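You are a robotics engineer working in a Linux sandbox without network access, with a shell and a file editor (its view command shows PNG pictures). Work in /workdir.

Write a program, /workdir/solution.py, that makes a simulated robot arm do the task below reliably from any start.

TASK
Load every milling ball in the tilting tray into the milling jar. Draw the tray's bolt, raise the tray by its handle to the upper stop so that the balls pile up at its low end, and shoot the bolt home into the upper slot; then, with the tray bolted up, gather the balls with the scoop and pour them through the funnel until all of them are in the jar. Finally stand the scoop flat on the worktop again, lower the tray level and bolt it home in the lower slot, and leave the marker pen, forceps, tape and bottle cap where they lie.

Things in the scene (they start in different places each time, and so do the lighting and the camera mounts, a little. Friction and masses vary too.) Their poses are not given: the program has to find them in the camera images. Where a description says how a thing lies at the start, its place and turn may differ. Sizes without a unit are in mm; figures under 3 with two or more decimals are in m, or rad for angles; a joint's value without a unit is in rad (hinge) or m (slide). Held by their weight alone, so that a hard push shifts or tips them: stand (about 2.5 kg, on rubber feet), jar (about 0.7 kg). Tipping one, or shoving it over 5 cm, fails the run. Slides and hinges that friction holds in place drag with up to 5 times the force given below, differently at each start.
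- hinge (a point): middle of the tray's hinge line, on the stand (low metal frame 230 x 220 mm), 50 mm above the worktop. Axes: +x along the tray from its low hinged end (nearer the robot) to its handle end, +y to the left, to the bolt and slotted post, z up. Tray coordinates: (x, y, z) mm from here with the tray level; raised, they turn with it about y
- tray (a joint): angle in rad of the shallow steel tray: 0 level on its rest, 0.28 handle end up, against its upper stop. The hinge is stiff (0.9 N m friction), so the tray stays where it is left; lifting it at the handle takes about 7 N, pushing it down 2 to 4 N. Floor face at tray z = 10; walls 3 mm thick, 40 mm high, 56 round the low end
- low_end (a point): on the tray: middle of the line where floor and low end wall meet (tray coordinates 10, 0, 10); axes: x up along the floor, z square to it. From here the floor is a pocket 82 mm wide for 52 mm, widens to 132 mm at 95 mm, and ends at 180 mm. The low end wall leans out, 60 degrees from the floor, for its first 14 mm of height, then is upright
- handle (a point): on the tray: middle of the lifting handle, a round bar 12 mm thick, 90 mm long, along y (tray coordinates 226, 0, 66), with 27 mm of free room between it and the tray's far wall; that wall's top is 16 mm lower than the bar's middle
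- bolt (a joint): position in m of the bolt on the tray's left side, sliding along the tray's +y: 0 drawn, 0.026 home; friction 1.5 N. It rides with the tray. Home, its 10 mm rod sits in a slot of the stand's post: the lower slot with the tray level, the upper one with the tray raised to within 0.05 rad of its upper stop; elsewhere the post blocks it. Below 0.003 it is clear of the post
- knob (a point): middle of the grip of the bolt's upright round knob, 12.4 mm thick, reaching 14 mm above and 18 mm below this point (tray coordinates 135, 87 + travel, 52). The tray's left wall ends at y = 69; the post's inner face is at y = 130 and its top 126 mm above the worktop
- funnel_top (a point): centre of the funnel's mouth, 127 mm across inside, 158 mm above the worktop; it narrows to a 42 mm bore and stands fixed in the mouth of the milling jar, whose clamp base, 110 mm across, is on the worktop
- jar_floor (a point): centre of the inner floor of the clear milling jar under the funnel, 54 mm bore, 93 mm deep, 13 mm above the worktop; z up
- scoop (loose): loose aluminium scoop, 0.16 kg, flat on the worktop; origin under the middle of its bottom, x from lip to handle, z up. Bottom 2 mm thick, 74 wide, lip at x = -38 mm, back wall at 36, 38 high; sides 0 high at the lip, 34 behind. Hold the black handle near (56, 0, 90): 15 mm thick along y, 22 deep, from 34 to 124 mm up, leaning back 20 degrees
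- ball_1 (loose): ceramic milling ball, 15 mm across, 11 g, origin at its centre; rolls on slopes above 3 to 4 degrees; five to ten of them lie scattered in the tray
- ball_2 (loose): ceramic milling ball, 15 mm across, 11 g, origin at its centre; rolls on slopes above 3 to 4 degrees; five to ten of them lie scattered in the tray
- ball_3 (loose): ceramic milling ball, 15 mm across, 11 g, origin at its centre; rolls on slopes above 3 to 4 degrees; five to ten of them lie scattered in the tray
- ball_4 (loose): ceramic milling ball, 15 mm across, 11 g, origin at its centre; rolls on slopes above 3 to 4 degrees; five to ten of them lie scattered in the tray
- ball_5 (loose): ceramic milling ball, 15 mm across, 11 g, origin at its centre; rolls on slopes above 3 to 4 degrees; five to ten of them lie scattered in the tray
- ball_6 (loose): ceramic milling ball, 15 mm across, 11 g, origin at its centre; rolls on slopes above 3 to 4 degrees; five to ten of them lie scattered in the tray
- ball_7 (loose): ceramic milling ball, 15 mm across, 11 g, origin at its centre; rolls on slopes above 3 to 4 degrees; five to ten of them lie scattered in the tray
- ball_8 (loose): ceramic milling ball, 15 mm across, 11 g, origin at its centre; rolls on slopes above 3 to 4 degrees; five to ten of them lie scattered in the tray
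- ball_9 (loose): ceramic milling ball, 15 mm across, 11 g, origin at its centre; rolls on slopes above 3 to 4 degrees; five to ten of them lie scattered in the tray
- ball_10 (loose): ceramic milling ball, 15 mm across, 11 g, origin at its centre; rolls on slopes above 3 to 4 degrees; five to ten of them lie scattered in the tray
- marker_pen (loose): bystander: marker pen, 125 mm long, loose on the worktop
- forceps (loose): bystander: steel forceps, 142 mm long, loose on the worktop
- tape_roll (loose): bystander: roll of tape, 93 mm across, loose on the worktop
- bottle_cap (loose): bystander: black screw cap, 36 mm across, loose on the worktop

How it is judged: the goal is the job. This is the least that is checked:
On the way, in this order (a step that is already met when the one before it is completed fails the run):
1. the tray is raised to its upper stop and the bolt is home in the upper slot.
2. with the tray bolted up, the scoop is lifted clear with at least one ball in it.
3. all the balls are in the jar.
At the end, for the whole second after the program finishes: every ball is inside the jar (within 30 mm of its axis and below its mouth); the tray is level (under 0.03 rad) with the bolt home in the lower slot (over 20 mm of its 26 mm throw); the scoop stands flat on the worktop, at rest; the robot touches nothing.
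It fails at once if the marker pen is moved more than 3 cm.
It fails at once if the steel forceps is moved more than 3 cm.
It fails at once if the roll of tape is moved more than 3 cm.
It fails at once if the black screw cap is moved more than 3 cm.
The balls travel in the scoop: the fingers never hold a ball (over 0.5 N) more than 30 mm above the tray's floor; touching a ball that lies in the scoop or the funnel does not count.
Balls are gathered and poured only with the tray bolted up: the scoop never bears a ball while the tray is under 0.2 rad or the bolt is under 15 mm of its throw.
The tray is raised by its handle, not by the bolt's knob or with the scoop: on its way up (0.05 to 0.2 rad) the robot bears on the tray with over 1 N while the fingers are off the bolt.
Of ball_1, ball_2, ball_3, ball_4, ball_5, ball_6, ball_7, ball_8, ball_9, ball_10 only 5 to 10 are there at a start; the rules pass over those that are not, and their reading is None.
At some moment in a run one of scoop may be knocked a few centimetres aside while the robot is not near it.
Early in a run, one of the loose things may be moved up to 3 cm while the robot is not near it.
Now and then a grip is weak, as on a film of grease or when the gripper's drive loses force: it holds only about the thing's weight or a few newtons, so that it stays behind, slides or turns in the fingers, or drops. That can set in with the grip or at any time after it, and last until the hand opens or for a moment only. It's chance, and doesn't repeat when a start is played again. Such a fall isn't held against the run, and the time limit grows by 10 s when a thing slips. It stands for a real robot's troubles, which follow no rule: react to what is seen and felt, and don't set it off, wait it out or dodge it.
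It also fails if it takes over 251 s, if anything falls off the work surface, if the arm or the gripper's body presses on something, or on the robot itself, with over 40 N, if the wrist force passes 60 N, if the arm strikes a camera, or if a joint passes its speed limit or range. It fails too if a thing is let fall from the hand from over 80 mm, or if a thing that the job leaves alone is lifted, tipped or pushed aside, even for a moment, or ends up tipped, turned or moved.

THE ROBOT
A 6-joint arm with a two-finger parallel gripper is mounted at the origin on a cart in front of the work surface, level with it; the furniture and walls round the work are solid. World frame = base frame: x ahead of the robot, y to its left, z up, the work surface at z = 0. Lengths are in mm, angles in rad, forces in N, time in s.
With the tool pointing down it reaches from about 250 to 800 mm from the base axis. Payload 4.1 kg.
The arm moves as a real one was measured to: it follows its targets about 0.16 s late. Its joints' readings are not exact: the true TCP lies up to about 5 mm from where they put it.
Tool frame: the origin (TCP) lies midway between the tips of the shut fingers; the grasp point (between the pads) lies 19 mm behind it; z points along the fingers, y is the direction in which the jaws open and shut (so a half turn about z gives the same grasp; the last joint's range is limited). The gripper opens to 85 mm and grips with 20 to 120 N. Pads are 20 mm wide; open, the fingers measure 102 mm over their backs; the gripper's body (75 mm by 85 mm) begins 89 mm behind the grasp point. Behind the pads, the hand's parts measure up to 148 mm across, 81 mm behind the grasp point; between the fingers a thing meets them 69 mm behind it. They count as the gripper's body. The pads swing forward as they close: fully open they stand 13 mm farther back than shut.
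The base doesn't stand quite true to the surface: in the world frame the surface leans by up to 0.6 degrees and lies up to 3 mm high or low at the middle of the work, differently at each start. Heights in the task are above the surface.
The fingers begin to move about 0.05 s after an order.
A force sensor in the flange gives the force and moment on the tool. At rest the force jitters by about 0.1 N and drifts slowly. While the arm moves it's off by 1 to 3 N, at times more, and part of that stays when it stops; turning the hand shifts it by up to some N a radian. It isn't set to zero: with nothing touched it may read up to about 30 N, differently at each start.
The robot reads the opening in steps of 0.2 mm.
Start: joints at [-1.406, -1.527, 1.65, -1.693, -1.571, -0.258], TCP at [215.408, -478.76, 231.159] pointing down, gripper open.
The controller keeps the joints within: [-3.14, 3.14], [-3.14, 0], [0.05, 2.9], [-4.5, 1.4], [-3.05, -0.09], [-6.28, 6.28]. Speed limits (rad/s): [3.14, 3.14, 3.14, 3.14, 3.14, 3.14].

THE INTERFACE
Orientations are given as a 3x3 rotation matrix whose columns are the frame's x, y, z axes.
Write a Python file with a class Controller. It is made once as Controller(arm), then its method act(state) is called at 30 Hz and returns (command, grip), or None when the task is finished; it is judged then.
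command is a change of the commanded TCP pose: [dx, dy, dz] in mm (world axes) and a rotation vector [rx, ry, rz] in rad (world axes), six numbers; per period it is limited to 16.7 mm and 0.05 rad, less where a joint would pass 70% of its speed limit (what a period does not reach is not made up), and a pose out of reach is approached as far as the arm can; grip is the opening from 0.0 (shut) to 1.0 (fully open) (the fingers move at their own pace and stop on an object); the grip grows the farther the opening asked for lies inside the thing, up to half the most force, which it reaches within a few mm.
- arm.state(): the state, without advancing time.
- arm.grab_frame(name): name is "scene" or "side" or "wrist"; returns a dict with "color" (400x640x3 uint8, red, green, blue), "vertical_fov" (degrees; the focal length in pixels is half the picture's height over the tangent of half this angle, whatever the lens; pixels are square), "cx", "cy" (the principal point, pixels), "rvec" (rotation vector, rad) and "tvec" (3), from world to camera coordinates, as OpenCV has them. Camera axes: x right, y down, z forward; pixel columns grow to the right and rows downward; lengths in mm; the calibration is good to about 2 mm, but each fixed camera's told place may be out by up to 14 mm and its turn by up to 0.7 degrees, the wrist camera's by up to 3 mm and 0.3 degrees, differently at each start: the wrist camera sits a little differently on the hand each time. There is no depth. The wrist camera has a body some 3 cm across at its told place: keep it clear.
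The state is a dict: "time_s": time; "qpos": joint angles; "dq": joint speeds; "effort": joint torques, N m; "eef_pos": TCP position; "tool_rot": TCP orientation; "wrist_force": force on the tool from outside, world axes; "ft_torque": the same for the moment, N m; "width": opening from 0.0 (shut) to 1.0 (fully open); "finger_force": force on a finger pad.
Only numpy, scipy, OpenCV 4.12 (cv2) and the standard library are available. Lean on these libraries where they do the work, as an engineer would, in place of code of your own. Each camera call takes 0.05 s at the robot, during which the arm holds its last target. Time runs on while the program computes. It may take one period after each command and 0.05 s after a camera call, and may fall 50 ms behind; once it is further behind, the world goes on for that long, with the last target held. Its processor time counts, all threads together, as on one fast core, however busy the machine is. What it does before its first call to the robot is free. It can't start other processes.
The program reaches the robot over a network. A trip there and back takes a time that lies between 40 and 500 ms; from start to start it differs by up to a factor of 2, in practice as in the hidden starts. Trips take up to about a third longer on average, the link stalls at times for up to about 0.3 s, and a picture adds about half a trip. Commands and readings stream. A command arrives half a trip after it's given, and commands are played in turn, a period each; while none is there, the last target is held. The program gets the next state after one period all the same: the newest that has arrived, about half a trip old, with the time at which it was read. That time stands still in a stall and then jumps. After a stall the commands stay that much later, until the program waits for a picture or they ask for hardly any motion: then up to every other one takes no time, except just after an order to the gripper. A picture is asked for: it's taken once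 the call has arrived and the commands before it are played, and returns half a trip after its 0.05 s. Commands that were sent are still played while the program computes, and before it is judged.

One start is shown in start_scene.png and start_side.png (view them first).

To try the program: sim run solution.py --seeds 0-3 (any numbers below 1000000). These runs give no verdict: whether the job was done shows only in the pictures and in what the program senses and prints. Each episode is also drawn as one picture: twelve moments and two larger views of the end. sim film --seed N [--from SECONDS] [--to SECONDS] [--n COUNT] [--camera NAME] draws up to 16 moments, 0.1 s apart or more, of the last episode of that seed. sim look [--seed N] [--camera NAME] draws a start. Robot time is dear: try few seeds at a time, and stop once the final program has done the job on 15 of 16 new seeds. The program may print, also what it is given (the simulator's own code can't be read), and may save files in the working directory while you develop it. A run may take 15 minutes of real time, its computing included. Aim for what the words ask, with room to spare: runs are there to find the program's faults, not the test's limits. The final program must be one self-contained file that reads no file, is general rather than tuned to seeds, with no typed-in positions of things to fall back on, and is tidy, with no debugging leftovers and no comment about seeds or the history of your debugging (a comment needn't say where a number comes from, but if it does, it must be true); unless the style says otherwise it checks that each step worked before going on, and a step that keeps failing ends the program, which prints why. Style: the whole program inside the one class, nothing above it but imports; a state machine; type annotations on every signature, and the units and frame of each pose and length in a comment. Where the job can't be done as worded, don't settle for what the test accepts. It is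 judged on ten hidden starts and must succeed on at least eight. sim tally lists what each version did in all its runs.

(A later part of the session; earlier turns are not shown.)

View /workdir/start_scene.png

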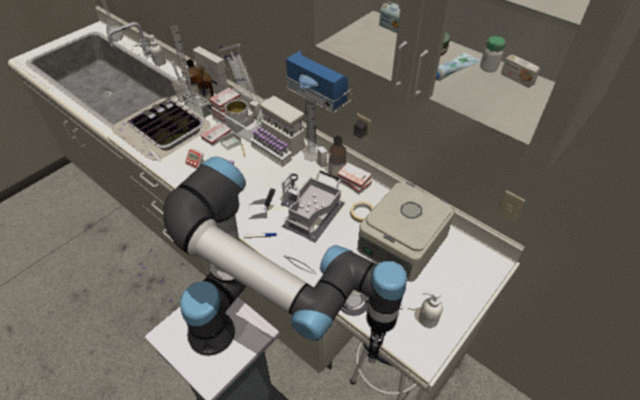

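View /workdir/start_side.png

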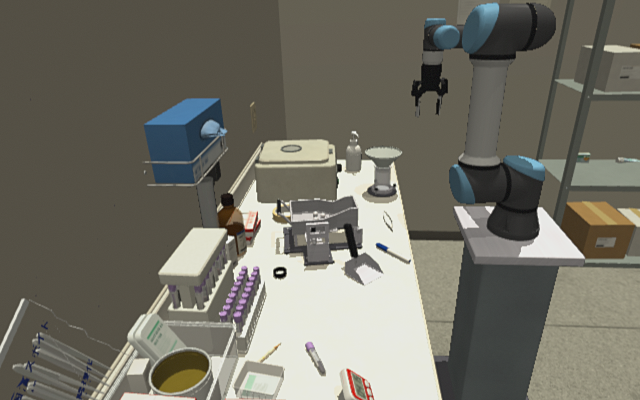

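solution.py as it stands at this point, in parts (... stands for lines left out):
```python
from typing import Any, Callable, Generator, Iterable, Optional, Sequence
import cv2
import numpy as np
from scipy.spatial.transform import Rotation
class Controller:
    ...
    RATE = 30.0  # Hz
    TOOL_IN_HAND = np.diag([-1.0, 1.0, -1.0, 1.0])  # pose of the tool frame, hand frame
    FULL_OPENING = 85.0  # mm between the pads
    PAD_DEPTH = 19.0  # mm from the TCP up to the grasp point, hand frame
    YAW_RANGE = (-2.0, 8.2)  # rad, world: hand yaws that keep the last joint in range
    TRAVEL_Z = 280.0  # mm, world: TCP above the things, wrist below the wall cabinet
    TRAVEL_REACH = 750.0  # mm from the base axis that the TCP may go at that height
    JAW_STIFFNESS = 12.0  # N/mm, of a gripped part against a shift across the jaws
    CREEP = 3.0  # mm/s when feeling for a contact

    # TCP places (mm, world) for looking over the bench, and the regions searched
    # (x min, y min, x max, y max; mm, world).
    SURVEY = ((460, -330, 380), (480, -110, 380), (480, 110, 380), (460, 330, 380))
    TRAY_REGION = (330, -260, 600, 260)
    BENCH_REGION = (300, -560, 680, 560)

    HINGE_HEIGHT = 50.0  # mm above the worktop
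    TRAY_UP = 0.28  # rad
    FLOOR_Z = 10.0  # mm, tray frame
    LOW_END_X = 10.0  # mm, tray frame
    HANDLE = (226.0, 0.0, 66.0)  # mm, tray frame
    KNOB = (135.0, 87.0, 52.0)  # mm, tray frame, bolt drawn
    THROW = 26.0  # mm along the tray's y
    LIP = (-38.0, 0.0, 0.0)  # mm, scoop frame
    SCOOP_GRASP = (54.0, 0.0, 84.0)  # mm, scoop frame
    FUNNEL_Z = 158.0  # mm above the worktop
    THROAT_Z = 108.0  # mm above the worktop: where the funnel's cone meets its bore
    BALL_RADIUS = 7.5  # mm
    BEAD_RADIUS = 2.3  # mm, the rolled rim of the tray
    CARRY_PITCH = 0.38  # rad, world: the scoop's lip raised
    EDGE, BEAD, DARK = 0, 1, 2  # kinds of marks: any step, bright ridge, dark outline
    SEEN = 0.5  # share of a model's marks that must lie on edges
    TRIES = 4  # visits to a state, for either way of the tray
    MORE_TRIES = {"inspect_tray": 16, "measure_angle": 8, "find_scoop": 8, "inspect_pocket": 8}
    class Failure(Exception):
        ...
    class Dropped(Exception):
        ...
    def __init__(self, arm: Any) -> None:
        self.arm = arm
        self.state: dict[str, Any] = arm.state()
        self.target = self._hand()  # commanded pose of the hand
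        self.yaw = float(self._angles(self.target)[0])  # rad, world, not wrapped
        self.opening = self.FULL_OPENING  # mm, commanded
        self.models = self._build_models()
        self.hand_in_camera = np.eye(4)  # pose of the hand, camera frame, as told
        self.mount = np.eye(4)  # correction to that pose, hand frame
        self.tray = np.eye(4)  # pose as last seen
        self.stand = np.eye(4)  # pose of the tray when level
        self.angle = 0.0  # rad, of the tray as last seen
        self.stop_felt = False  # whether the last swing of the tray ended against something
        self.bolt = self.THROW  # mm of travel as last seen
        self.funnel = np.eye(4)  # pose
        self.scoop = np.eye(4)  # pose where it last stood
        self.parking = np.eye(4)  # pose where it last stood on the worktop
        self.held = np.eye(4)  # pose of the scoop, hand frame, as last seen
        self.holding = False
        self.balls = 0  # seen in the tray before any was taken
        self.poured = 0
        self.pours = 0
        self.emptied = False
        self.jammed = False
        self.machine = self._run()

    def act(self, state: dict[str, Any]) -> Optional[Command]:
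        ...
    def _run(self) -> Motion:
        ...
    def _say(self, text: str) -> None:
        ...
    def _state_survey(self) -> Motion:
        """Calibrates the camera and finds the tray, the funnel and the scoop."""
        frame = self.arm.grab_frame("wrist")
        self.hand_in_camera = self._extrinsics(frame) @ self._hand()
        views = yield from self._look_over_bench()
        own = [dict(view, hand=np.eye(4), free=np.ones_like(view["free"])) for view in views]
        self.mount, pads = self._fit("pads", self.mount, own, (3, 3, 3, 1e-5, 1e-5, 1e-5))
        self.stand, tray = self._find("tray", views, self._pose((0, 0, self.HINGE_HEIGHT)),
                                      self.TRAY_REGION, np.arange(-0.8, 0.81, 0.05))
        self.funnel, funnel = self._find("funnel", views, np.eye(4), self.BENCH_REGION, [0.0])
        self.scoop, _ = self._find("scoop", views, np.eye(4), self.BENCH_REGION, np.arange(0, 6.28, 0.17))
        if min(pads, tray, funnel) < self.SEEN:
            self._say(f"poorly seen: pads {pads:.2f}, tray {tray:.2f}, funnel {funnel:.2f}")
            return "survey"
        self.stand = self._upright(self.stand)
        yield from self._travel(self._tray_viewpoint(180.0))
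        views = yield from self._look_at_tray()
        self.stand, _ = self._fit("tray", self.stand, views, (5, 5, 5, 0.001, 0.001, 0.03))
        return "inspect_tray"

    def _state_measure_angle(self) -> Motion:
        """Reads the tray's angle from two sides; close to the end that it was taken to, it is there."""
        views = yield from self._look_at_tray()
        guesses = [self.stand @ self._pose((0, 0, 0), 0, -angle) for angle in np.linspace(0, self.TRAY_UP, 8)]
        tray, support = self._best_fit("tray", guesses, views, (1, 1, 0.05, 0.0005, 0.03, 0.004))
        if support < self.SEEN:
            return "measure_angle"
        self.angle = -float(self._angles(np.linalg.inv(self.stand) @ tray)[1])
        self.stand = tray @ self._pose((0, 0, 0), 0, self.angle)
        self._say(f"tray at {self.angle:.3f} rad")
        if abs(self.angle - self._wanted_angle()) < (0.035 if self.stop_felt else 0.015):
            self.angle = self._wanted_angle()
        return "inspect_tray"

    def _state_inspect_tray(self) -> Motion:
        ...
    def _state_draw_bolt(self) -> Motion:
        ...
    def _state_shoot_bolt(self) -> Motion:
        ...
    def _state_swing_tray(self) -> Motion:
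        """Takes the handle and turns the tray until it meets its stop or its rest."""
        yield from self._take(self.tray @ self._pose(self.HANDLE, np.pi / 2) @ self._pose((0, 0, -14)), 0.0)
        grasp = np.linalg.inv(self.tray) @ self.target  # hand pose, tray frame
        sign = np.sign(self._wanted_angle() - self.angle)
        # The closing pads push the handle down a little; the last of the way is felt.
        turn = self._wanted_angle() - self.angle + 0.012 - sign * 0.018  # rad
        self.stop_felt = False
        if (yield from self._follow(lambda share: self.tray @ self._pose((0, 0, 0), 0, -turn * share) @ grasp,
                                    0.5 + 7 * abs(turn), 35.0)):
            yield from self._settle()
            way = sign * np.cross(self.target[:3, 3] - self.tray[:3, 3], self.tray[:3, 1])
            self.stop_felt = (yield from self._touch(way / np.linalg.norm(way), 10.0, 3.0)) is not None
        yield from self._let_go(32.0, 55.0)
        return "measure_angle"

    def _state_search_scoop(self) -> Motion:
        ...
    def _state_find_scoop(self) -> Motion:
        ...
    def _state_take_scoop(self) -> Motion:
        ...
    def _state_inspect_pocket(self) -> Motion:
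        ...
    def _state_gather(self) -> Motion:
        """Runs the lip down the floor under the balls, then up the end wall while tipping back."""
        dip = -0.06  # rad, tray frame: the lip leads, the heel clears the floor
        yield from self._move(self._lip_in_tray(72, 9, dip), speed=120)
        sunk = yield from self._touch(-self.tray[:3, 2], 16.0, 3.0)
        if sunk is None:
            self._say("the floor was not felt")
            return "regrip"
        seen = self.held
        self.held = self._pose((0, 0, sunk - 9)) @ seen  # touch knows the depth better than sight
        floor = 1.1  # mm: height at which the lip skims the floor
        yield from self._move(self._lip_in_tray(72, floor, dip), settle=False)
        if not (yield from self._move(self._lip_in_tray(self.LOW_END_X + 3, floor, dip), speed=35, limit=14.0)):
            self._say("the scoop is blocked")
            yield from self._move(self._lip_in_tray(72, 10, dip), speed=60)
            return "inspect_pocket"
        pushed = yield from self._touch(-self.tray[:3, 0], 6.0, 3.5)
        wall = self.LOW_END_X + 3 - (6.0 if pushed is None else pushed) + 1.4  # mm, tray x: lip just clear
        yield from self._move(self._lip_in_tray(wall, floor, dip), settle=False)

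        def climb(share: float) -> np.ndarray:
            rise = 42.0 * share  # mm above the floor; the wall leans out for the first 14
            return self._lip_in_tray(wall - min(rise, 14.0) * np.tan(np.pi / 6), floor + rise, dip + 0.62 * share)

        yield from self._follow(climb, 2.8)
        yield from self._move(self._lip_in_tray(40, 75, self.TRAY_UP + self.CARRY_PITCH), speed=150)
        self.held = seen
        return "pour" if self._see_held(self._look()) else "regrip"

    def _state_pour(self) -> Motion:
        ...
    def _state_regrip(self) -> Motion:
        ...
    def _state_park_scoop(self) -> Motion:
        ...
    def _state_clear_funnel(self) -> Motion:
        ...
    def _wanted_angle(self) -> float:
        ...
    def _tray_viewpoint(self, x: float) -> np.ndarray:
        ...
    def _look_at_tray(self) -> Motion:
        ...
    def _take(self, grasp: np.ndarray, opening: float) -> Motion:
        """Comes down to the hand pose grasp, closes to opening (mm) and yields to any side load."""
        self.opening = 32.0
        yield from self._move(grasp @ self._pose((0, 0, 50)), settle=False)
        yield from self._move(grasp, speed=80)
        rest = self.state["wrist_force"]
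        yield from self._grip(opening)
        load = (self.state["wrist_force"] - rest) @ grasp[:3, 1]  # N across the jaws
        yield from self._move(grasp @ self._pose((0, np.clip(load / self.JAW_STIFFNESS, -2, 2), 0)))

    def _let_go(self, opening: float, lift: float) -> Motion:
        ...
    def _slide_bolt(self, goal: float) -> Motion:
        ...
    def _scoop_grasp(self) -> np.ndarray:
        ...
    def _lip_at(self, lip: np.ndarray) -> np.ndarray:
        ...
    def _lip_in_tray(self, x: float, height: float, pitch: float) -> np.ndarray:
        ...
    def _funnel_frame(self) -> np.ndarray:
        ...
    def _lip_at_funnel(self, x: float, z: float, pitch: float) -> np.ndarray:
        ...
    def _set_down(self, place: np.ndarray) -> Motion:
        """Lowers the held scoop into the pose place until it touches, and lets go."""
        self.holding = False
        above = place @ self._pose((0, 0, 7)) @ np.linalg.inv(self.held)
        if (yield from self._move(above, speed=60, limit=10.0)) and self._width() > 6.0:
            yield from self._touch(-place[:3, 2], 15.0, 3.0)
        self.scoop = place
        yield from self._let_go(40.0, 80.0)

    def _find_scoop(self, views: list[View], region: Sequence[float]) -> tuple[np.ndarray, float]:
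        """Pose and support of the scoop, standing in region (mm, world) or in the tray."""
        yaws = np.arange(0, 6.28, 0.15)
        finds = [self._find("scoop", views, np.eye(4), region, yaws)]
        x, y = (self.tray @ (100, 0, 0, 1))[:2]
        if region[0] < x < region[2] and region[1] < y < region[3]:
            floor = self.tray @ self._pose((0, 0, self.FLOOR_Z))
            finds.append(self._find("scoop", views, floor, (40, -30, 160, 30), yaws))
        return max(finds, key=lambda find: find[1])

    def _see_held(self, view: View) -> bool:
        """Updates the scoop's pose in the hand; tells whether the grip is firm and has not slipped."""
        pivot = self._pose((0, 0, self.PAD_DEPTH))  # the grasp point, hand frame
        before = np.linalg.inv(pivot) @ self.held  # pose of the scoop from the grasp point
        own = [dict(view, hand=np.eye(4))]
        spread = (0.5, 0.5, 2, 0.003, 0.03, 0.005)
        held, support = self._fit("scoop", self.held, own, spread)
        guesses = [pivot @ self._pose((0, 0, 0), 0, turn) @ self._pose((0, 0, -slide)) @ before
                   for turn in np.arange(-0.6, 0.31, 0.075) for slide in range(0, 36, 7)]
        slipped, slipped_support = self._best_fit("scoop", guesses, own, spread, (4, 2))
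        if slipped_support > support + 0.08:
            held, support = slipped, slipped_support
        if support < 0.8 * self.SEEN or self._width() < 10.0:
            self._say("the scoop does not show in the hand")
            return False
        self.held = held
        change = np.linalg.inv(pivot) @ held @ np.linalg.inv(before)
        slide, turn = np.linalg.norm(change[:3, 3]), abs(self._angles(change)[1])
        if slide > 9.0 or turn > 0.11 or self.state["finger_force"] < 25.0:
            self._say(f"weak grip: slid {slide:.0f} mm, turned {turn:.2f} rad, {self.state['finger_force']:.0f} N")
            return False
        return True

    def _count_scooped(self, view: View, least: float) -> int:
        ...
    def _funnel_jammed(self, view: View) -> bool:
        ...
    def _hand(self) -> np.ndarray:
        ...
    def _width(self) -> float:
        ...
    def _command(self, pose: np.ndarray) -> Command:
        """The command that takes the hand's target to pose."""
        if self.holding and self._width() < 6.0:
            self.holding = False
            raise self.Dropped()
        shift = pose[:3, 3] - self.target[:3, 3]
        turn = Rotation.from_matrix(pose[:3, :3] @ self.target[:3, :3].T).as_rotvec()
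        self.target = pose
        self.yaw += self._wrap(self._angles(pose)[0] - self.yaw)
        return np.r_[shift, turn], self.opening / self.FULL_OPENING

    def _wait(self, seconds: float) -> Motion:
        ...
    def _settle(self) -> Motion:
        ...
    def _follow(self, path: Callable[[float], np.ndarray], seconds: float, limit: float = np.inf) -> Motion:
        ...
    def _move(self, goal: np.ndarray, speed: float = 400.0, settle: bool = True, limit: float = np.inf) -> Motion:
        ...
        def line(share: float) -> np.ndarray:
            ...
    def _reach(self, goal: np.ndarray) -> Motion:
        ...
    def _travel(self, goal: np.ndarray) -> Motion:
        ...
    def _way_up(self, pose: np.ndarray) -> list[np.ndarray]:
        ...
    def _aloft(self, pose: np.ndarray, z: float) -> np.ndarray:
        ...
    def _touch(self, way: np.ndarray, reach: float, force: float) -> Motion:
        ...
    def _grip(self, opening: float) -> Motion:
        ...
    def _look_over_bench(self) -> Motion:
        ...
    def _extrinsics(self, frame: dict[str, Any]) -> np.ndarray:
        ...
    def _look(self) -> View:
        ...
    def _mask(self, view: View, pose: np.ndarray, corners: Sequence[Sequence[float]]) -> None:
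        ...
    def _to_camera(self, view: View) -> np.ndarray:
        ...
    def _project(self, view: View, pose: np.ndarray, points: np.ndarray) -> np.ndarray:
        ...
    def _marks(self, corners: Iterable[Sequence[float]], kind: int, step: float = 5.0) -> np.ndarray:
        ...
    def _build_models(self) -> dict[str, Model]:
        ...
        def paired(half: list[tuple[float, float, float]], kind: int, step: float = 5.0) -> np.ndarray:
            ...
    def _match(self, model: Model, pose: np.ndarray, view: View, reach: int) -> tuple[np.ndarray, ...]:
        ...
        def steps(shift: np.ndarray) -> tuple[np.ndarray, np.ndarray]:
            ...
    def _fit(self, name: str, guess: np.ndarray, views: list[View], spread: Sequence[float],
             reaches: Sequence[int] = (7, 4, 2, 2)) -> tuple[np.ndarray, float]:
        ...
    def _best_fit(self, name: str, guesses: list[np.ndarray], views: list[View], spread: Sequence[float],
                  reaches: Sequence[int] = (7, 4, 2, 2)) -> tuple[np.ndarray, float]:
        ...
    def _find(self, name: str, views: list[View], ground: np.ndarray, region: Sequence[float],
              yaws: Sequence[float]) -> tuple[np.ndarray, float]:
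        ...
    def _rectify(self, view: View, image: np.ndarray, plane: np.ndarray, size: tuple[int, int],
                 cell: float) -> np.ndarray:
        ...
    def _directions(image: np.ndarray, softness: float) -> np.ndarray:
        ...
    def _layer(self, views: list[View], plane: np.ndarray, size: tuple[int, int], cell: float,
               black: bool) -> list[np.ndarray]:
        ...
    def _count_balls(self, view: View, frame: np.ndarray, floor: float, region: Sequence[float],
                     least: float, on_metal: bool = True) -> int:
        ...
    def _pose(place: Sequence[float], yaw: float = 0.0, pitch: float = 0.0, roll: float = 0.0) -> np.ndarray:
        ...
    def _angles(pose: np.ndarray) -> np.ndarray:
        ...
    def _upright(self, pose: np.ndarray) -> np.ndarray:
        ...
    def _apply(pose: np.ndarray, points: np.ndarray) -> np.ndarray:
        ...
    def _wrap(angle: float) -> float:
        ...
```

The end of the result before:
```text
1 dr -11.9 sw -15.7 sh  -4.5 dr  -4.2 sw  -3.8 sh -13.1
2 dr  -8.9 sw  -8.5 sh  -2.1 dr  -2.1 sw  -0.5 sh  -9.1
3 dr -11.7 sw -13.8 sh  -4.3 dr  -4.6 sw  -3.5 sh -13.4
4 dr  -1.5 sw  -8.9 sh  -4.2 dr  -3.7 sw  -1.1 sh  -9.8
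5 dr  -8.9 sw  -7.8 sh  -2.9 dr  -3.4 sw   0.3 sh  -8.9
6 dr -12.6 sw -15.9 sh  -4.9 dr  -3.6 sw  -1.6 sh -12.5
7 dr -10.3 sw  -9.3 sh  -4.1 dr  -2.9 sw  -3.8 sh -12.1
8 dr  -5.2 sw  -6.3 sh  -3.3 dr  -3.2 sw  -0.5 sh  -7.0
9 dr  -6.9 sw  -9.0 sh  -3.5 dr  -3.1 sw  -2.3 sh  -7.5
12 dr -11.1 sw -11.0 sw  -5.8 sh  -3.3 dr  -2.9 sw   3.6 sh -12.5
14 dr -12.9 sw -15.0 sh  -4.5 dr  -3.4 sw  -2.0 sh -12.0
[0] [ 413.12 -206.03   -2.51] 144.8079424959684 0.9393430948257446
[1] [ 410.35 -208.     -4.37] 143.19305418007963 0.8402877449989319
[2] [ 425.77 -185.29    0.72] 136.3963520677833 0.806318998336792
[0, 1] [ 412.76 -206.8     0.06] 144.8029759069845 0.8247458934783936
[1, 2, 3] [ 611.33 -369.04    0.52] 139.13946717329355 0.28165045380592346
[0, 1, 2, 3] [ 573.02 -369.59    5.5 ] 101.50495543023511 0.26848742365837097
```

```bash
cd /workdir; python3 - <<'E'
s=open('solution.py').read()
def rep(a,b):
    global s
    assert s.count(a)==1,(s.count(a),a)
    s=s.replace(a,b)
rep('''        """Comes down to the hand pose grasp, closes to opening (mm) and yields to any side load."""
        self.opening = 32.0
''','''        """Comes down to the hand pose grasp, closes to opening (mm) and yields to any side load.

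        What it has yielded is kept for later grips: the raised tray gives way to side loads.
        """
        grasp = grasp @ self._pose((0, self.jaw_shift, 0))
        self.opening = 32.0
''')
rep('''        yield from self._move(grasp @ self._pose((0, np.clip(load / self.JAW_STIFFNESS, -2, 2), 0)))
''','''        shift = float(np.clip(load / self.JAW_STIFFNESS, -1.5, 1.5))  # mm
        self.jaw_shift += shift
        yield from self._move(grasp @ self._pose((0, shift, 0)))
''')
rep("        self.funnel = np.eye(4)  # pose\n","        self.jaw_shift = 0.0  # mm along the hand's y: where knob and handle are felt, less where seen\n        self.funnel = np.eye(4)  # pose\n")
rep("        self.holding = False\n        self.balls","        self.holding = False\n        self.slackened = False  # whether the grip has been felt to slacken since the last look at it\n        self.balls")
rep('''            raise self.Dropped()
''','''            raise self.Dropped()
        self.slackened |= self.holding and self.state["finger_force"] < self.FIRM_GRIP
''')
rep('self.state["finger_force"] < 25.0','self.state["finger_force"] < self.FIRM_GRIP')
rep("    CREEP = 3.0","    FIRM_GRIP = 35.0  # N on a pad, at least, while the scoop is held\n    CREEP = 3.0")
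rep('''        pivot = self._pose((0, 0, self.PAD_DEPTH))  # the grasp point''','''        self.slackened = False
        pivot = self._pose((0, 0, self.PAD_DEPTH))  # the grasp point''')
rep('''        sunk = yield from self._touch(-self.tray[:3, 2], 16.0, 3.0)
''','''        sunk = None if self.slackened else (yield from self._touch(-self.tray[:3, 2], 16.0, 3.0))
        if self.slackened:
            return "gather" if self._see_held(self._look()) else "regrip"
''')
rep('''        self.scoop, _ = self._find("scoop", views, np.eye(4), self.BENCH_REGION, np.arange(0, 6.28, 0.17))
''','''        for first, last in ((0, 4), (2, 4), (0, 2), (1, 3)):  # all views disagree if it was moved meanwhile
            self.scoop, scoop = self._find("scoop", views[first:last], np.eye(4), self.BENCH_REGION, self.ANY_YAW)
            if scoop >= self.SEEN:
                break
''')
rep("        yaws = np.arange(0, 6.28, 0.15)\n","")
rep("np.eye(4), region, yaws)]","np.eye(4), region, self.ANY_YAW)]")
rep("(40, -30, 160, 30), yaws))","(40, -30, 160, 30), self.ANY_YAW))")
rep("    BENCH_REGION = (300, -560, 680, 560)\n","    BENCH_REGION = (300, -560, 680, 560)\n    ANY_YAW = np.arange(0.0, 2 * np.pi, 0.15)  # rad\n")
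rep("(0.035 if self.stop_felt else 0.015)","(0.04 if self.stop_felt else 0.015)")
rep('''        # The closing pads push the handle down a little; the last of the way is felt.
        turn = self._wanted_angle() - self.angle + 0.012 - sign * 0.018  # rad
''','''        # The last of the way is felt: more of it going down, as gripping lowers the tray a little.
        turn = self._wanted_angle() - self.angle + (-0.008 if sign > 0 else 0.04)  # rad
        turn = sign * max(sign * turn, 0.005)
''')
rep("way / np.linalg.norm(way), 10.0, 3.0)","way / np.linalg.norm(way), 9.0 if sign > 0 else 14.0, 3.0)")
rep('''            self.stop_felt = (yield from self._touch(way / np.linalg.norm(way), 9.0 if sign > 0 else 14.0, 3.0)) is not None
''','''            gone = yield from self._touch(way / np.linalg.norm(way), 9.0 if sign > 0 else 14.0, 3.0)
            self.stop_felt = gone is not None
''')
rep("self._touch(-self.tray[:3, 0], 6.0, 3.5)","self._touch(-self.tray[:3, 0], 7.0, 3.5)")
rep("(6.0 if pushed is None else pushed)","(7.0 if pushed is None else pushed)")
open('solution.py','w').write(s)
E
rm -f inject_*; sed -n 28,480p solution.py; awk 'length>120{print FILENAME": "FNR": "length}' solution.py
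```

```text

    RATE = 30.0  # Hz
    TOOL_IN_HAND = np.diag([-1.0, 1.0, -1.0, 1.0])  # pose of the tool frame, hand frame
    FULL_OPENING = 85.0  # mm between the pads
    PAD_DEPTH = 19.0  # mm from the TCP up to the grasp point, hand frame
    YAW_RANGE = (-2.0, 8.2)  # rad, world: hand yaws that keep the last joint in range
    TRAVEL_Z = 280.0  # mm, world: TCP above the things, wrist below the wall cabinet
    TRAVEL_REACH = 750.0  # mm from the base axis that the TCP may go at that height
    JAW_STIFFNESS = 12.0  # N/mm, of a gripped part against a shift across the jaws
    FIRM_GRIP = 35.0  # N on a pad, at least, while the scoop is held
    CREEP = 3.0  # mm/s when feeling for a contact

    # TCP places (mm, world) for looking over the bench, and the regions searched
    # (x min, y min, x max, y max; mm, world).
    SURVEY = ((460, -330, 380), (480, -110, 380), (480, 110, 380), (460, 330, 380))
    TRAY_REGION = (330, -260, 600, 260)
    BENCH_REGION = (300, -560, 680, 560)
    ANY_YAW = np.arange(0.0, 2 * np.pi, 0.15)  # rad

    HINGE_HEIGHT = 50.0  # mm above the worktop
    TRAY_UP = 0.28  # rad
    FLOOR_Z = 10.0  # mm, tray frame
    LOW_END_X = 10.0  # mm, tray frame
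    HANDLE = (226.0, 0.0, 66.0)  # mm, tray frame
    KNOB = (135.0, 87.0, 52.0)  # mm, tray frame, bolt drawn
    THROW = 26.0  # mm along the tray's y
    LIP = (-38.0, 0.0, 0.0)  # mm, scoop frame
    SCOOP_GRASP = (54.0, 0.0, 84.0)  # mm, scoop frame
    FUNNEL_Z = 158.0  # mm above the worktop
    THROAT_Z = 108.0  # mm above the worktop: where the funnel's cone meets its bore
    BALL_RADIUS = 7.5  # mm
    BEAD_RADIUS = 2.3  # mm, the rolled rim of the tray
    CARRY_PITCH = 0.38  # rad, world: the scoop's lip raised

    EDGE, BEAD, DARK = 0, 1, 2  # kinds of marks: any step, bright ridge, dark outline
    SEEN = 0.5  # share of a model's marks that must lie on edges
    TRIES = 4  # visits to a state, for either way of the tray
    MORE_TRIES = {"inspect_tray": 16, "measure_angle": 8, "find_scoop": 8, "inspect_pocket": 8}

    class Failure(Exception):
        """A step cannot be completed."""

    class Dropped(Exception):
        """The scoop has left the fingers."""

    def __init__(self, arm: Any) -> None:
        self.arm = arm
        self.state: dict[str, Any] = arm.state()
        self.target = self._hand()  # commanded pose of the hand
        self.yaw = float(self._angles(self.target)[0])  # rad, world, not wrapped
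        self.opening = self.FULL_OPENING  # mm, commanded
        self.models = self._build_models()
        self.hand_in_camera = np.eye(4)  # pose of the hand, camera frame, as told
        self.mount = np.eye(4)  # correction to that pose, hand frame
        self.tray = np.eye(4)  # pose as last seen
        self.stand = np.eye(4)  # pose of the tray when level
        self.angle = 0.0  # rad, of the tray as last seen
        self.stop_felt = False  # whether the last swing of the tray ended against something
        self.bolt = self.THROW  # mm of travel as last seen
        self.jaw_shift = 0.0  # mm along the hand's y: where knob and handle are felt, less where seen
        self.funnel = np.eye(4)  # pose
        self.scoop = np.eye(4)  # pose where it last stood
        self.parking = np.eye(4)  # pose where it last stood on the worktop
        self.held = np.eye(4)  # pose of the scoop, hand frame, as last seen
        self.holding = False
        self.slackened = False  # whether the grip has been felt to slacken since the last look at it
        self.balls = 0  # seen in the tray before any was taken
        self.poured = 0
        self.pours = 0
        self.emptied = False
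        self.jammed = False
        self.machine = self._run()

    def act(self, state: dict[str, Any]) -> Optional[Command]:
        self.state = state
        return next(self.machine, None)

    # ------------------------------------------------------------------ state machine

    def _run(self) -> Motion:
        name = "survey"
        visits: dict[tuple[str, bool], int] = {}
        while name != "done":
            key = (name, self.emptied)
            visits[key] = visits.get(key, 0) + 1
            try:
                if visits[key] > self.MORE_TRIES.get(name, self.TRIES):
                    raise self.Failure("it keeps failing")
                self._say(name)
                name = yield from getattr(self, "_state_" + name)()
            except self.Dropped:
                self._say("the scoop has dropped")
                name = "search_scoop"
            except self.Failure as failure:
                self._say(f"giving up at {name}: {failure}")
                return
        self._say(f"done: counted {self.balls} balls in the tray and {self.poured} poured")

    def _say(self, text: str) -> None:
        print(f"{self.state['time_s']:6.1f} s  {text}")

    def _state_survey(self) -> Motion:
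        """Calibrates the camera and finds the tray, the funnel and the scoop."""
        frame = self.arm.grab_frame("wrist")
        self.hand_in_camera = self._extrinsics(frame) @ self._hand()
        views = yield from self._look_over_bench()
        own = [dict(view, hand=np.eye(4), free=np.ones_like(view["free"])) for view in views]
        self.mount, pads = self._fit("pads", self.mount, own, (3, 3, 3, 1e-5, 1e-5, 1e-5))
        self.stand, tray = self._find("tray", views, self._pose((0, 0, self.HINGE_HEIGHT)),
                                      self.TRAY_REGION, np.arange(-0.8, 0.81, 0.05))
        self.funnel, funnel = self._find("funnel", views, np.eye(4), self.BENCH_REGION, [0.0])
        for first, last in ((0, 4), (2, 4), (0, 2), (1, 3)):  # all views disagree if it was moved meanwhile
            self.scoop, scoop = self._find("scoop", views[first:last], np.eye(4), self.BENCH_REGION, self.ANY_YAW)
            if scoop >= self.SEEN:
                break
        if min(pads, tray, funnel) < self.SEEN:
            self._say(f"poorly seen: pads {pads:.2f}, tray {tray:.2f}, funnel {funnel:.2f}")
            return "survey"
        self.stand = self._upright(self.stand)
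        yield from self._travel(self._tray_viewpoint(180.0))
        views = yield from self._look_at_tray()
        self.stand, _ = self._fit("tray", self.stand, views, (5, 5, 5, 0.001, 0.001, 0.03))
        return "inspect_tray"

    def _state_measure_angle(self) -> Motion:
        """Reads the tray's angle from two sides; close to the end that it was taken to, it is there."""
        views = yield from self._look_at_tray()
        guesses = [self.stand @ self._pose((0, 0, 0), 0, -angle) for angle in np.linspace(0, self.TRAY_UP, 8)]
        tray, support = self._best_fit("tray", guesses, views, (1, 1, 0.05, 0.0005, 0.03, 0.004))
        if support < self.SEEN:
            return "measure_angle"
        self.angle = -float(self._angles(np.linalg.inv(self.stand) @ tray)[1])
        self.stand = tray @ self._pose((0, 0, 0), 0, self.angle)
        self._say(f"tray at {self.angle:.3f} rad")
        if abs(self.angle - self._wanted_angle()) < (0.04 if self.stop_felt else 0.015):
            self.angle = self._wanted_angle()
        return "inspect_tray"

    def _state_inspect_tray(self) -> Motion:
        """Follows any shift of the stand, reads the bolt, and picks the step that is due."""
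        self.opening = self.FULL_OPENING
        yield from self._reach(self._tray_viewpoint(50.0))
        views = [self._look()]
        tray, support = self._fit("tray", self.stand @ self._pose((0, 0, 0), 0, -self.angle), views,
                                  (2, 2, 0.05, 1e-4, 1e-4, 0.004))
        guesses = [tray @ self._pose((0, travel, 0)) for travel in np.linspace(0, self.THROW, 6)]
        knob, knob_support = self._best_fit("knob", guesses, views, (0.7, 5, 1, 1e-4, 1e-4, 1e-4), (4, 2))
        if min(support, knob_support) < self.SEEN:
            self._say(f"poorly seen: tray {support:.2f}, knob {knob_support:.2f}")
            return "measure_angle"
        self.tray = tray
        self.stand = tray @ self._pose((0, 0, 0), 0, self.angle)
        self.bolt = float((np.linalg.inv(tray) @ knob)[1, 3])
        self._say(f"bolt at {self.bolt:.1f} mm")
        if self.angle != self._wanted_angle():
            return "draw_bolt" if self.bolt > 2.8 else "swing_tray"
        if self.bolt < self.THROW - 2.8:
            return "shoot_bolt"
        return "done" if self.emptied else "find_scoop"

    def _state_draw_bolt(self) -> Motion:
        yield from self._slide_bolt(0.0)
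        return "inspect_tray"

    def _state_shoot_bolt(self) -> Motion:
        if (yield from self._slide_bolt(self.THROW)):
            return "inspect_tray"
        self.stop_felt = False
        return "measure_angle"

    def _state_swing_tray(self) -> Motion:
        """Takes the handle and turns the tray until it meets its stop or its rest."""
        yield from self._take(self.tray @ self._pose(self.HANDLE, np.pi / 2) @ self._pose((0, 0, -14)), 0.0)
        grasp = np.linalg.inv(self.tray) @ self.target  # hand pose, tray frame
        sign = np.sign(self._wanted_angle() - self.angle)
        # The last of the way is felt: more of it going down, as gripping lowers the tray a little.
        turn = self._wanted_angle() - self.angle + (-0.008 if sign > 0 else 0.04)  # rad
        turn = sign * max(sign * turn, 0.005)
        self.stop_felt = False
        if (yield from self._follow(lambda share: self.tray @ self._pose((0, 0, 0), 0, -turn * share) @ grasp,
                                    0.5 + 7 * abs(turn), 35.0)):
            yield from self._settle()
            way = sign * np.cross(self.target[:3, 3] - self.tray[:3, 3], self.tray[:3, 1])
            gone = yield from self._touch(way / np.linalg.norm(way), 9.0 if sign > 0 else 14.0, 3.0)
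            self.stop_felt = gone is not None
        yield from self._let_go(32.0, 55.0)
        return "measure_angle"

    def _state_search_scoop(self) -> Motion:
        """Looks for the scoop all over the bench and in the tray."""
        views = yield from self._look_over_bench()
        scoop, support = self._find_scoop(views, self.BENCH_REGION)
        if support < self.SEEN:
            self._say("the scoop is nowhere to be seen standing")
            return "search_scoop"
        self.scoop = scoop
        return "find_scoop"

    def _state_find_scoop(self) -> Motion:
        """Finds the scoop afresh near where it stood, and ends just above its handle."""
        self.opening = self.FULL_OPENING
        height = min(self.scoop[2, 3] + 240, self.TRAVEL_Z)  # mm, world
        views = []
        for side, go in ((70.0, self._travel), (-50.0, self._reach)):
            yield from go(self._aloft(self._upright(self.scoop) @ self._pose((70, side, 0)), height))
            views.append(self._look())
        x, y = self.scoop[:2, 3]
        scoop, support = self._find_scoop(views, (x - 130, y - 130, x + 130, y + 130))
        if support < self.SEEN:
            return "search_scoop"
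        shift = np.linalg.inv(self.scoop) @ scoop
        self.scoop = scoop
        if np.linalg.norm(shift[:2, 3]) > 40 or abs(self._angles(shift)[0]) > 0.6:
            self._say("the scoop has moved")
            return "find_scoop"
        yield from self._reach(self._scoop_grasp() @ self._pose((0, 0, 80)))
        views.append(self._look())
        self.scoop, _ = self._fit("scoop", scoop, views, (3, 3, 1, 0.002, 0.002, 0.05))
        _, support = self._fit("scoop", self.scoop, views[-1:], (0.5, 0.5, 0.5, 0.002, 0.002, 0.005), (2,))
        return "take_scoop" if support >= self.SEEN else "find_scoop"

    def _state_take_scoop(self) -> Motion:
        """Grips the scoop's handle, lifts a little and checks that the scoop came along."""
        grasp = self._scoop_grasp()
        if self.scoop[2, 3] < self.HINGE_HEIGHT / 2:
            self.parking = self.scoop
        self.opening = 40.0
        yield from self._move(grasp, speed=120)
        yield from self._grip(0.0)
        if abs(self._width() - 14.5) > 3.0:
            self._say("the handle is not between the pads")
            yield from self._let_go(40.0, 90.0)
            return "find_scoop"
        self.held = np.linalg.inv(grasp) @ self.scoop
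        self._see_held(self._look())
        yield from self._move(grasp @ self._pose((0, 0, 20)), speed=80)
        if not self._see_held(self._look()):
            yield from self._set_down(self.scoop)
            return "find_scoop"
        self.holding = True
        return "park_scoop" if self.emptied else "inspect_pocket"

    def _state_inspect_pocket(self) -> Motion:
        """With the scoop over the tray, checks the grip, the tray's place and the balls left."""
        yield from self._travel(self._lip_in_tray(62, 85, 0.1))
        view = self._look()
        firm = self._see_held(view)
        self._mask(view, view["hand"] @ self.held,
                   [(x, y, z) for y in (-41, 41) for x, z in ((-42, 0), (-16, 28), (40, 0), (40, 42))])
        tray, support = self._fit("tray", self.tray, [view], (2, 2, 0.2, 0.0005, 0.0005, 0.003))
        if support >= self.SEEN:
            self.tray = tray
        left = self._count_balls(view, self.tray, self.FLOOR_Z, (11, -36, 50, 36), 0.47)
        self.balls = max(self.balls, left)
        self._say(f"{left} balls at the low end")
        # A count that does not add up earns one more pass, even if the tray looks empty.
        self.emptied = left == 0 and (self.pours > 1 or (self.pours == 1 and self.poured >= self.balls))
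        if not firm:
            return "regrip"
        return "park_scoop" if self.emptied or self.jammed else "gather"

    def _state_gather(self) -> Motion:
        """Runs the lip down the floor under the balls, then up the end wall while tipping back."""
        dip = -0.06  # rad, tray frame: the lip leads, the heel clears the floor
        yield from self._move(self._lip_in_tray(72, 9, dip), speed=120)
        sunk = None if self.slackened else (yield from self._touch(-self.tray[:3, 2], 16.0, 3.0))
        if self.slackened:
            return "gather" if self._see_held(self._look()) else "regrip"
        if sunk is None:
            self._say("the floor was not felt")
            return "regrip"
        seen = self.held
        self.held = self._pose((0, 0, sunk - 9)) @ seen  # touch knows the depth better than sight
        floor = 1.1  # mm: height at which the lip skims the floor
        yield from self._move(self._lip_in_tray(72, floor, dip), settle=False)
        if not (yield from self._move(self._lip_in_tray(self.LOW_END_X + 3, floor, dip), speed=35, limit=14.0)):
            self._say("the scoop is blocked")
            yield from self._move(self._lip_in_tray(72, 10, dip), speed=60)
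            return "inspect_pocket"
        pushed = yield from self._touch(-self.tray[:3, 0], 7.0, 3.5)
        wall = self.LOW_END_X + 3 - (7.0 if pushed is None else pushed) + 1.4  # mm, tray x: lip just clear
        yield from self._move(self._lip_in_tray(wall, floor, dip), settle=False)

        def climb(share: float) -> np.ndarray:
            rise = 42.0 * share  # mm above the floor; the wall leans out for the first 14
            return self._lip_in_tray(wall - min(rise, 14.0) * np.tan(np.pi / 6), floor + rise, dip + 0.62 * share)

        yield from self._follow(climb, 2.8)
        yield from self._move(self._lip_in_tray(40, 75, self.TRAY_UP + self.CARRY_PITCH), speed=150)
        self.held = seen
        return "pour" if self._see_held(self._look()) else "regrip"

    def _state_pour(self) -> Motion:
        """Tips the scoop slowly over the funnel, the hand on the tray's side of it."""
        yield from self._travel(self._lip_at_funnel(60, 225, self.CARRY_PITCH))
        view = self._look()
        self._see_held(view)
        load = self._count_scooped(view, 0.34)
        self._say(f"{load} balls in the scoop")
        self._mask(view, view["hand"] @ self.held, [(x, y, z) for x in (-42, 40) for y in (-41, 41) for z in (0, 40)])
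        funnel, support = self._fit("funnel", self.funnel, [view], (4, 4, 1, 1e-4, 1e-4, 1e-4))
        if support >= self.SEEN:
            self.funnel = funnel
        yield from self._move(self._lip_at_funnel(20, self.FUNNEL_Z + 18, 0.05), speed=100, settle=False)
        yield from self._follow(
            lambda share: self._lip_at_funnel(20, self.FUNNEL_Z + 18 - 16 * share, 0.05 - 0.45 * share), 4.0)
        yield from self._wait(0.5)
        yield from self._move(self._lip_at_funnel(30, 200, 0.0), settle=False)
        yield from self._move(self._lip_at_funnel(85, 225, self.CARRY_PITCH))
        view = self._look()
        self._see_held(view)
        kept = self._count_scooped(view, 0.5)
        self.poured += load - kept
        if kept:
            return "pour"
        self.pours += 1
        self.jammed = self._funnel_jammed(view)
        return "inspect_pocket"

    def _state_regrip(self) -> Motion:
        """Stands the scoop on the tray's floor, to take it again."""
        place = self.tray @ self._pose((106, 0, self.FLOOR_Z))
        yield from self._move(place @ self._pose((0, 0, 30)) @ np.linalg.inv(self.held), speed=150)
        self._see_held(self._look())
        yield from self._set_down(place)
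        return "find_scoop"

    def _state_park_scoop(self) -> Motion:
        """Stands the scoop on the worktop where it was taken, and checks that it stands."""
        yield from self._travel(self._pose((0, 0, 45)) @ self.parking @ np.linalg.inv(self.held))
        self._see_held(self._look())
        yield from self._set_down(self.parking)
        self.opening = self.FULL_OPENING
        yield from self._reach(self._scoop_grasp() @ self._pose((0, 0, 130)))
        x, y = self.scoop[:2, 3]
        scoop, support = self._find_scoop([self._look()], (x - 40, y - 40, x + 40, y + 40))
        if support < self.SEEN:
            self._say("the scoop is not standing where it was put")
            return "find_scoop"
        self.scoop = scoop
        if self.jammed:
            return "clear_funnel"
        yield from self._travel(self._tray_viewpoint(50.0))
        return "inspect_tray"

    def _state_clear_funnel(self) -> Motion:
        """Stirs the funnel's throat with the shut fingers."""
        self.opening = 0.0
        axis = self._funnel_frame()
        yield from self._travel(axis @ self._pose((0, 0, self.FUNNEL_Z - 10)))
        yield from self._move(axis @ self._pose((0, 0, self.THROAT_Z + 8)), speed=12, limit=5.0)
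        for x in (7.0, -14.0):
            yield from self._move(self.target @ self._pose((x, 0, 0)), speed=12, settle=False, limit=5.0)
        yield from self._move(axis @ self._pose((0, 0, 230)), settle=False)
        self.opening = self.FULL_OPENING
        yield from self._reach(axis @ self._pose((170, 0, 240), 0, 0.3))
        self.jammed = self._funnel_jammed(self._look())
        if self.jammed:
            return "clear_funnel"
        yield from self._travel(self._tray_viewpoint(50.0))
        return "inspect_tray"

    # ------------------------------------------------------------------ tray and bolt

    def _wanted_angle(self) -> float:
        """Angle that the tray is to have now, rad."""
        return 0.0 if self.emptied else self.TRAY_UP

    def _tray_viewpoint(self, x: float) -> np.ndarray:
        """Hand pose that shows the tray and the knob, from x mm along the level tray."""
        return self._upright(self.stand) @ self._pose((x, 100, 200), np.pi / 2)

    def _look_at_tray(self) -> Motion:
        """Takes pictures from over both ends of the tray; returns the views."""
        self.opening = self.FULL_OPENING
        views = []
        for x in (180.0, 50.0):
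            yield from self._reach(self._tray_viewpoint(x))
            views.append(self._look())
        return views

    def _take(self, grasp: np.ndarray, opening: float) -> Motion:
        """Comes down to the hand pose grasp, closes to opening (mm) and yields to any side load.

        What it has yielded is kept for later grips: the raised tray gives way to side loads.
        """
        grasp = grasp @ self._pose((0, self.jaw_shift, 0))
        self.opening = 32.0
        yield from self._move(grasp @ self._pose((0, 0, 50)), settle=False)
        yield from self._move(grasp, speed=80)
        rest = self.state["wrist_force"]
        yield from self._grip(opening)
        load = (self.state["wrist_force"] - rest) @ grasp[:3, 1]  # N across the jaws
        shift = float(np.clip(load / self.JAW_STIFFNESS, -1.5, 1.5))  # mm
        self.jaw_shift += shift
        yield from self._move(grasp @ self._pose((0, shift, 0)))

    def _let_go(self, opening: float, lift: float) -> Motion:
        """Opens to opening, mm, and backs away by lift, mm along the hand's z."""
        yield from self._grip(opening)
        yield from self._move(self.target @ self._pose((0, 0, lift)), settle=False)

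    def _slide_bolt(self, goal: float) -> Motion:
        """Slides the bolt to its end stop at goal, mm of travel; tells whether the stop was felt.

        The grip is moderate, so that the knob slips before a blocked bolt shifts the stand.
        """
        x, y, z = self.KNOB
        yield from self._take(self.tray @ self._pose((x, y + self.bolt, z - 10), np.pi / 2), 8.5)
        way = np.sign(goal - self.bolt) * self.tray[:3, 1]
        run = max(abs(goal - self.bolt) - 1.5, 0.0)  # mm
        felt = False
        if (yield from self._move(self._pose(way * run) @ self.target, speed=25, limit=20.0)):
            felt = (yield from self._touch(way, 5.0, 3.5)) is not None
        yield from self._let_go(32.0, 50.0)
        return felt

    # ------------------------------------------------------------------ scoop and funnel

    def _scoop_grasp(self) -> np.ndarray:
        """Hand pose that has the standing scoop's handle between the pads."""
        return self.scoop @ self._pose(self.SCOOP_GRASP) @ self._pose((0, 0, -self.PAD_DEPTH))

    def _lip_at(self, lip: np.ndarray) -> np.ndarray:
        """Hand pose that gives the middle of the held scoop's lip the pose lip."""
        return lip @ np.linalg.inv(self.held @ self._pose(self.LIP))

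    def _lip_in_tray(self, x: float, height: float, pitch: float) -> np.ndarray:
        """Hand pose for the lip at x and height over the floor (mm), pitched (rad), tray frame."""
        return self._lip_at(self.tray @ self._pose((x, 0, self.FLOOR_Z + height), 0, pitch))

    def _funnel_frame(self) -> np.ndarray:
        """Pose of the funnel, turned so that its x points at the tray's hinge."""
        x, y = self.stand[:2, 3] - self.funnel[:2, 3]
        return self._pose(self.funnel[:3, 3], np.arctan2(y, x))

    def _lip_at_funnel(self, x: float, z: float, pitch: float) -> np.ndarray:
        """Hand pose for the lip at x and z (mm), pitched (rad), in the turned funnel frame."""
        return self._lip_at(self._funnel_frame() @ self._pose((x, 0, z), 0, pitch))

    def _set_down(self, place: np.ndarray) -> Motion:
        """Lowers the held scoop into the pose place until it touches, and lets go."""
        self.holding = False
        above = place @ self._pose((0, 0, 7)) @ np.linalg.inv(self.held)
        if (yield from self._move(above, speed=60, limit=10.0)) and self._width() > 6.0:
            yield from self._touch(-place[:3, 2], 15.0, 3.0)
        self.scoop = place
        yield from self._let_go(40.0, 80.0)

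    def _find_scoop(self, views: list[View], region: Sequence[float]) -> tuple[np.ndarray, float]:
        """Pose and support of the scoop, standing in region (mm, world) or in the tray."""
        finds = [self._find("scoop", views, np.eye(4), region, self.ANY_YAW)]
        x, y = (self.tray @ (100, 0, 0, 1))[:2]
solution.py: 687: 131
solution.py: 688: 138
```

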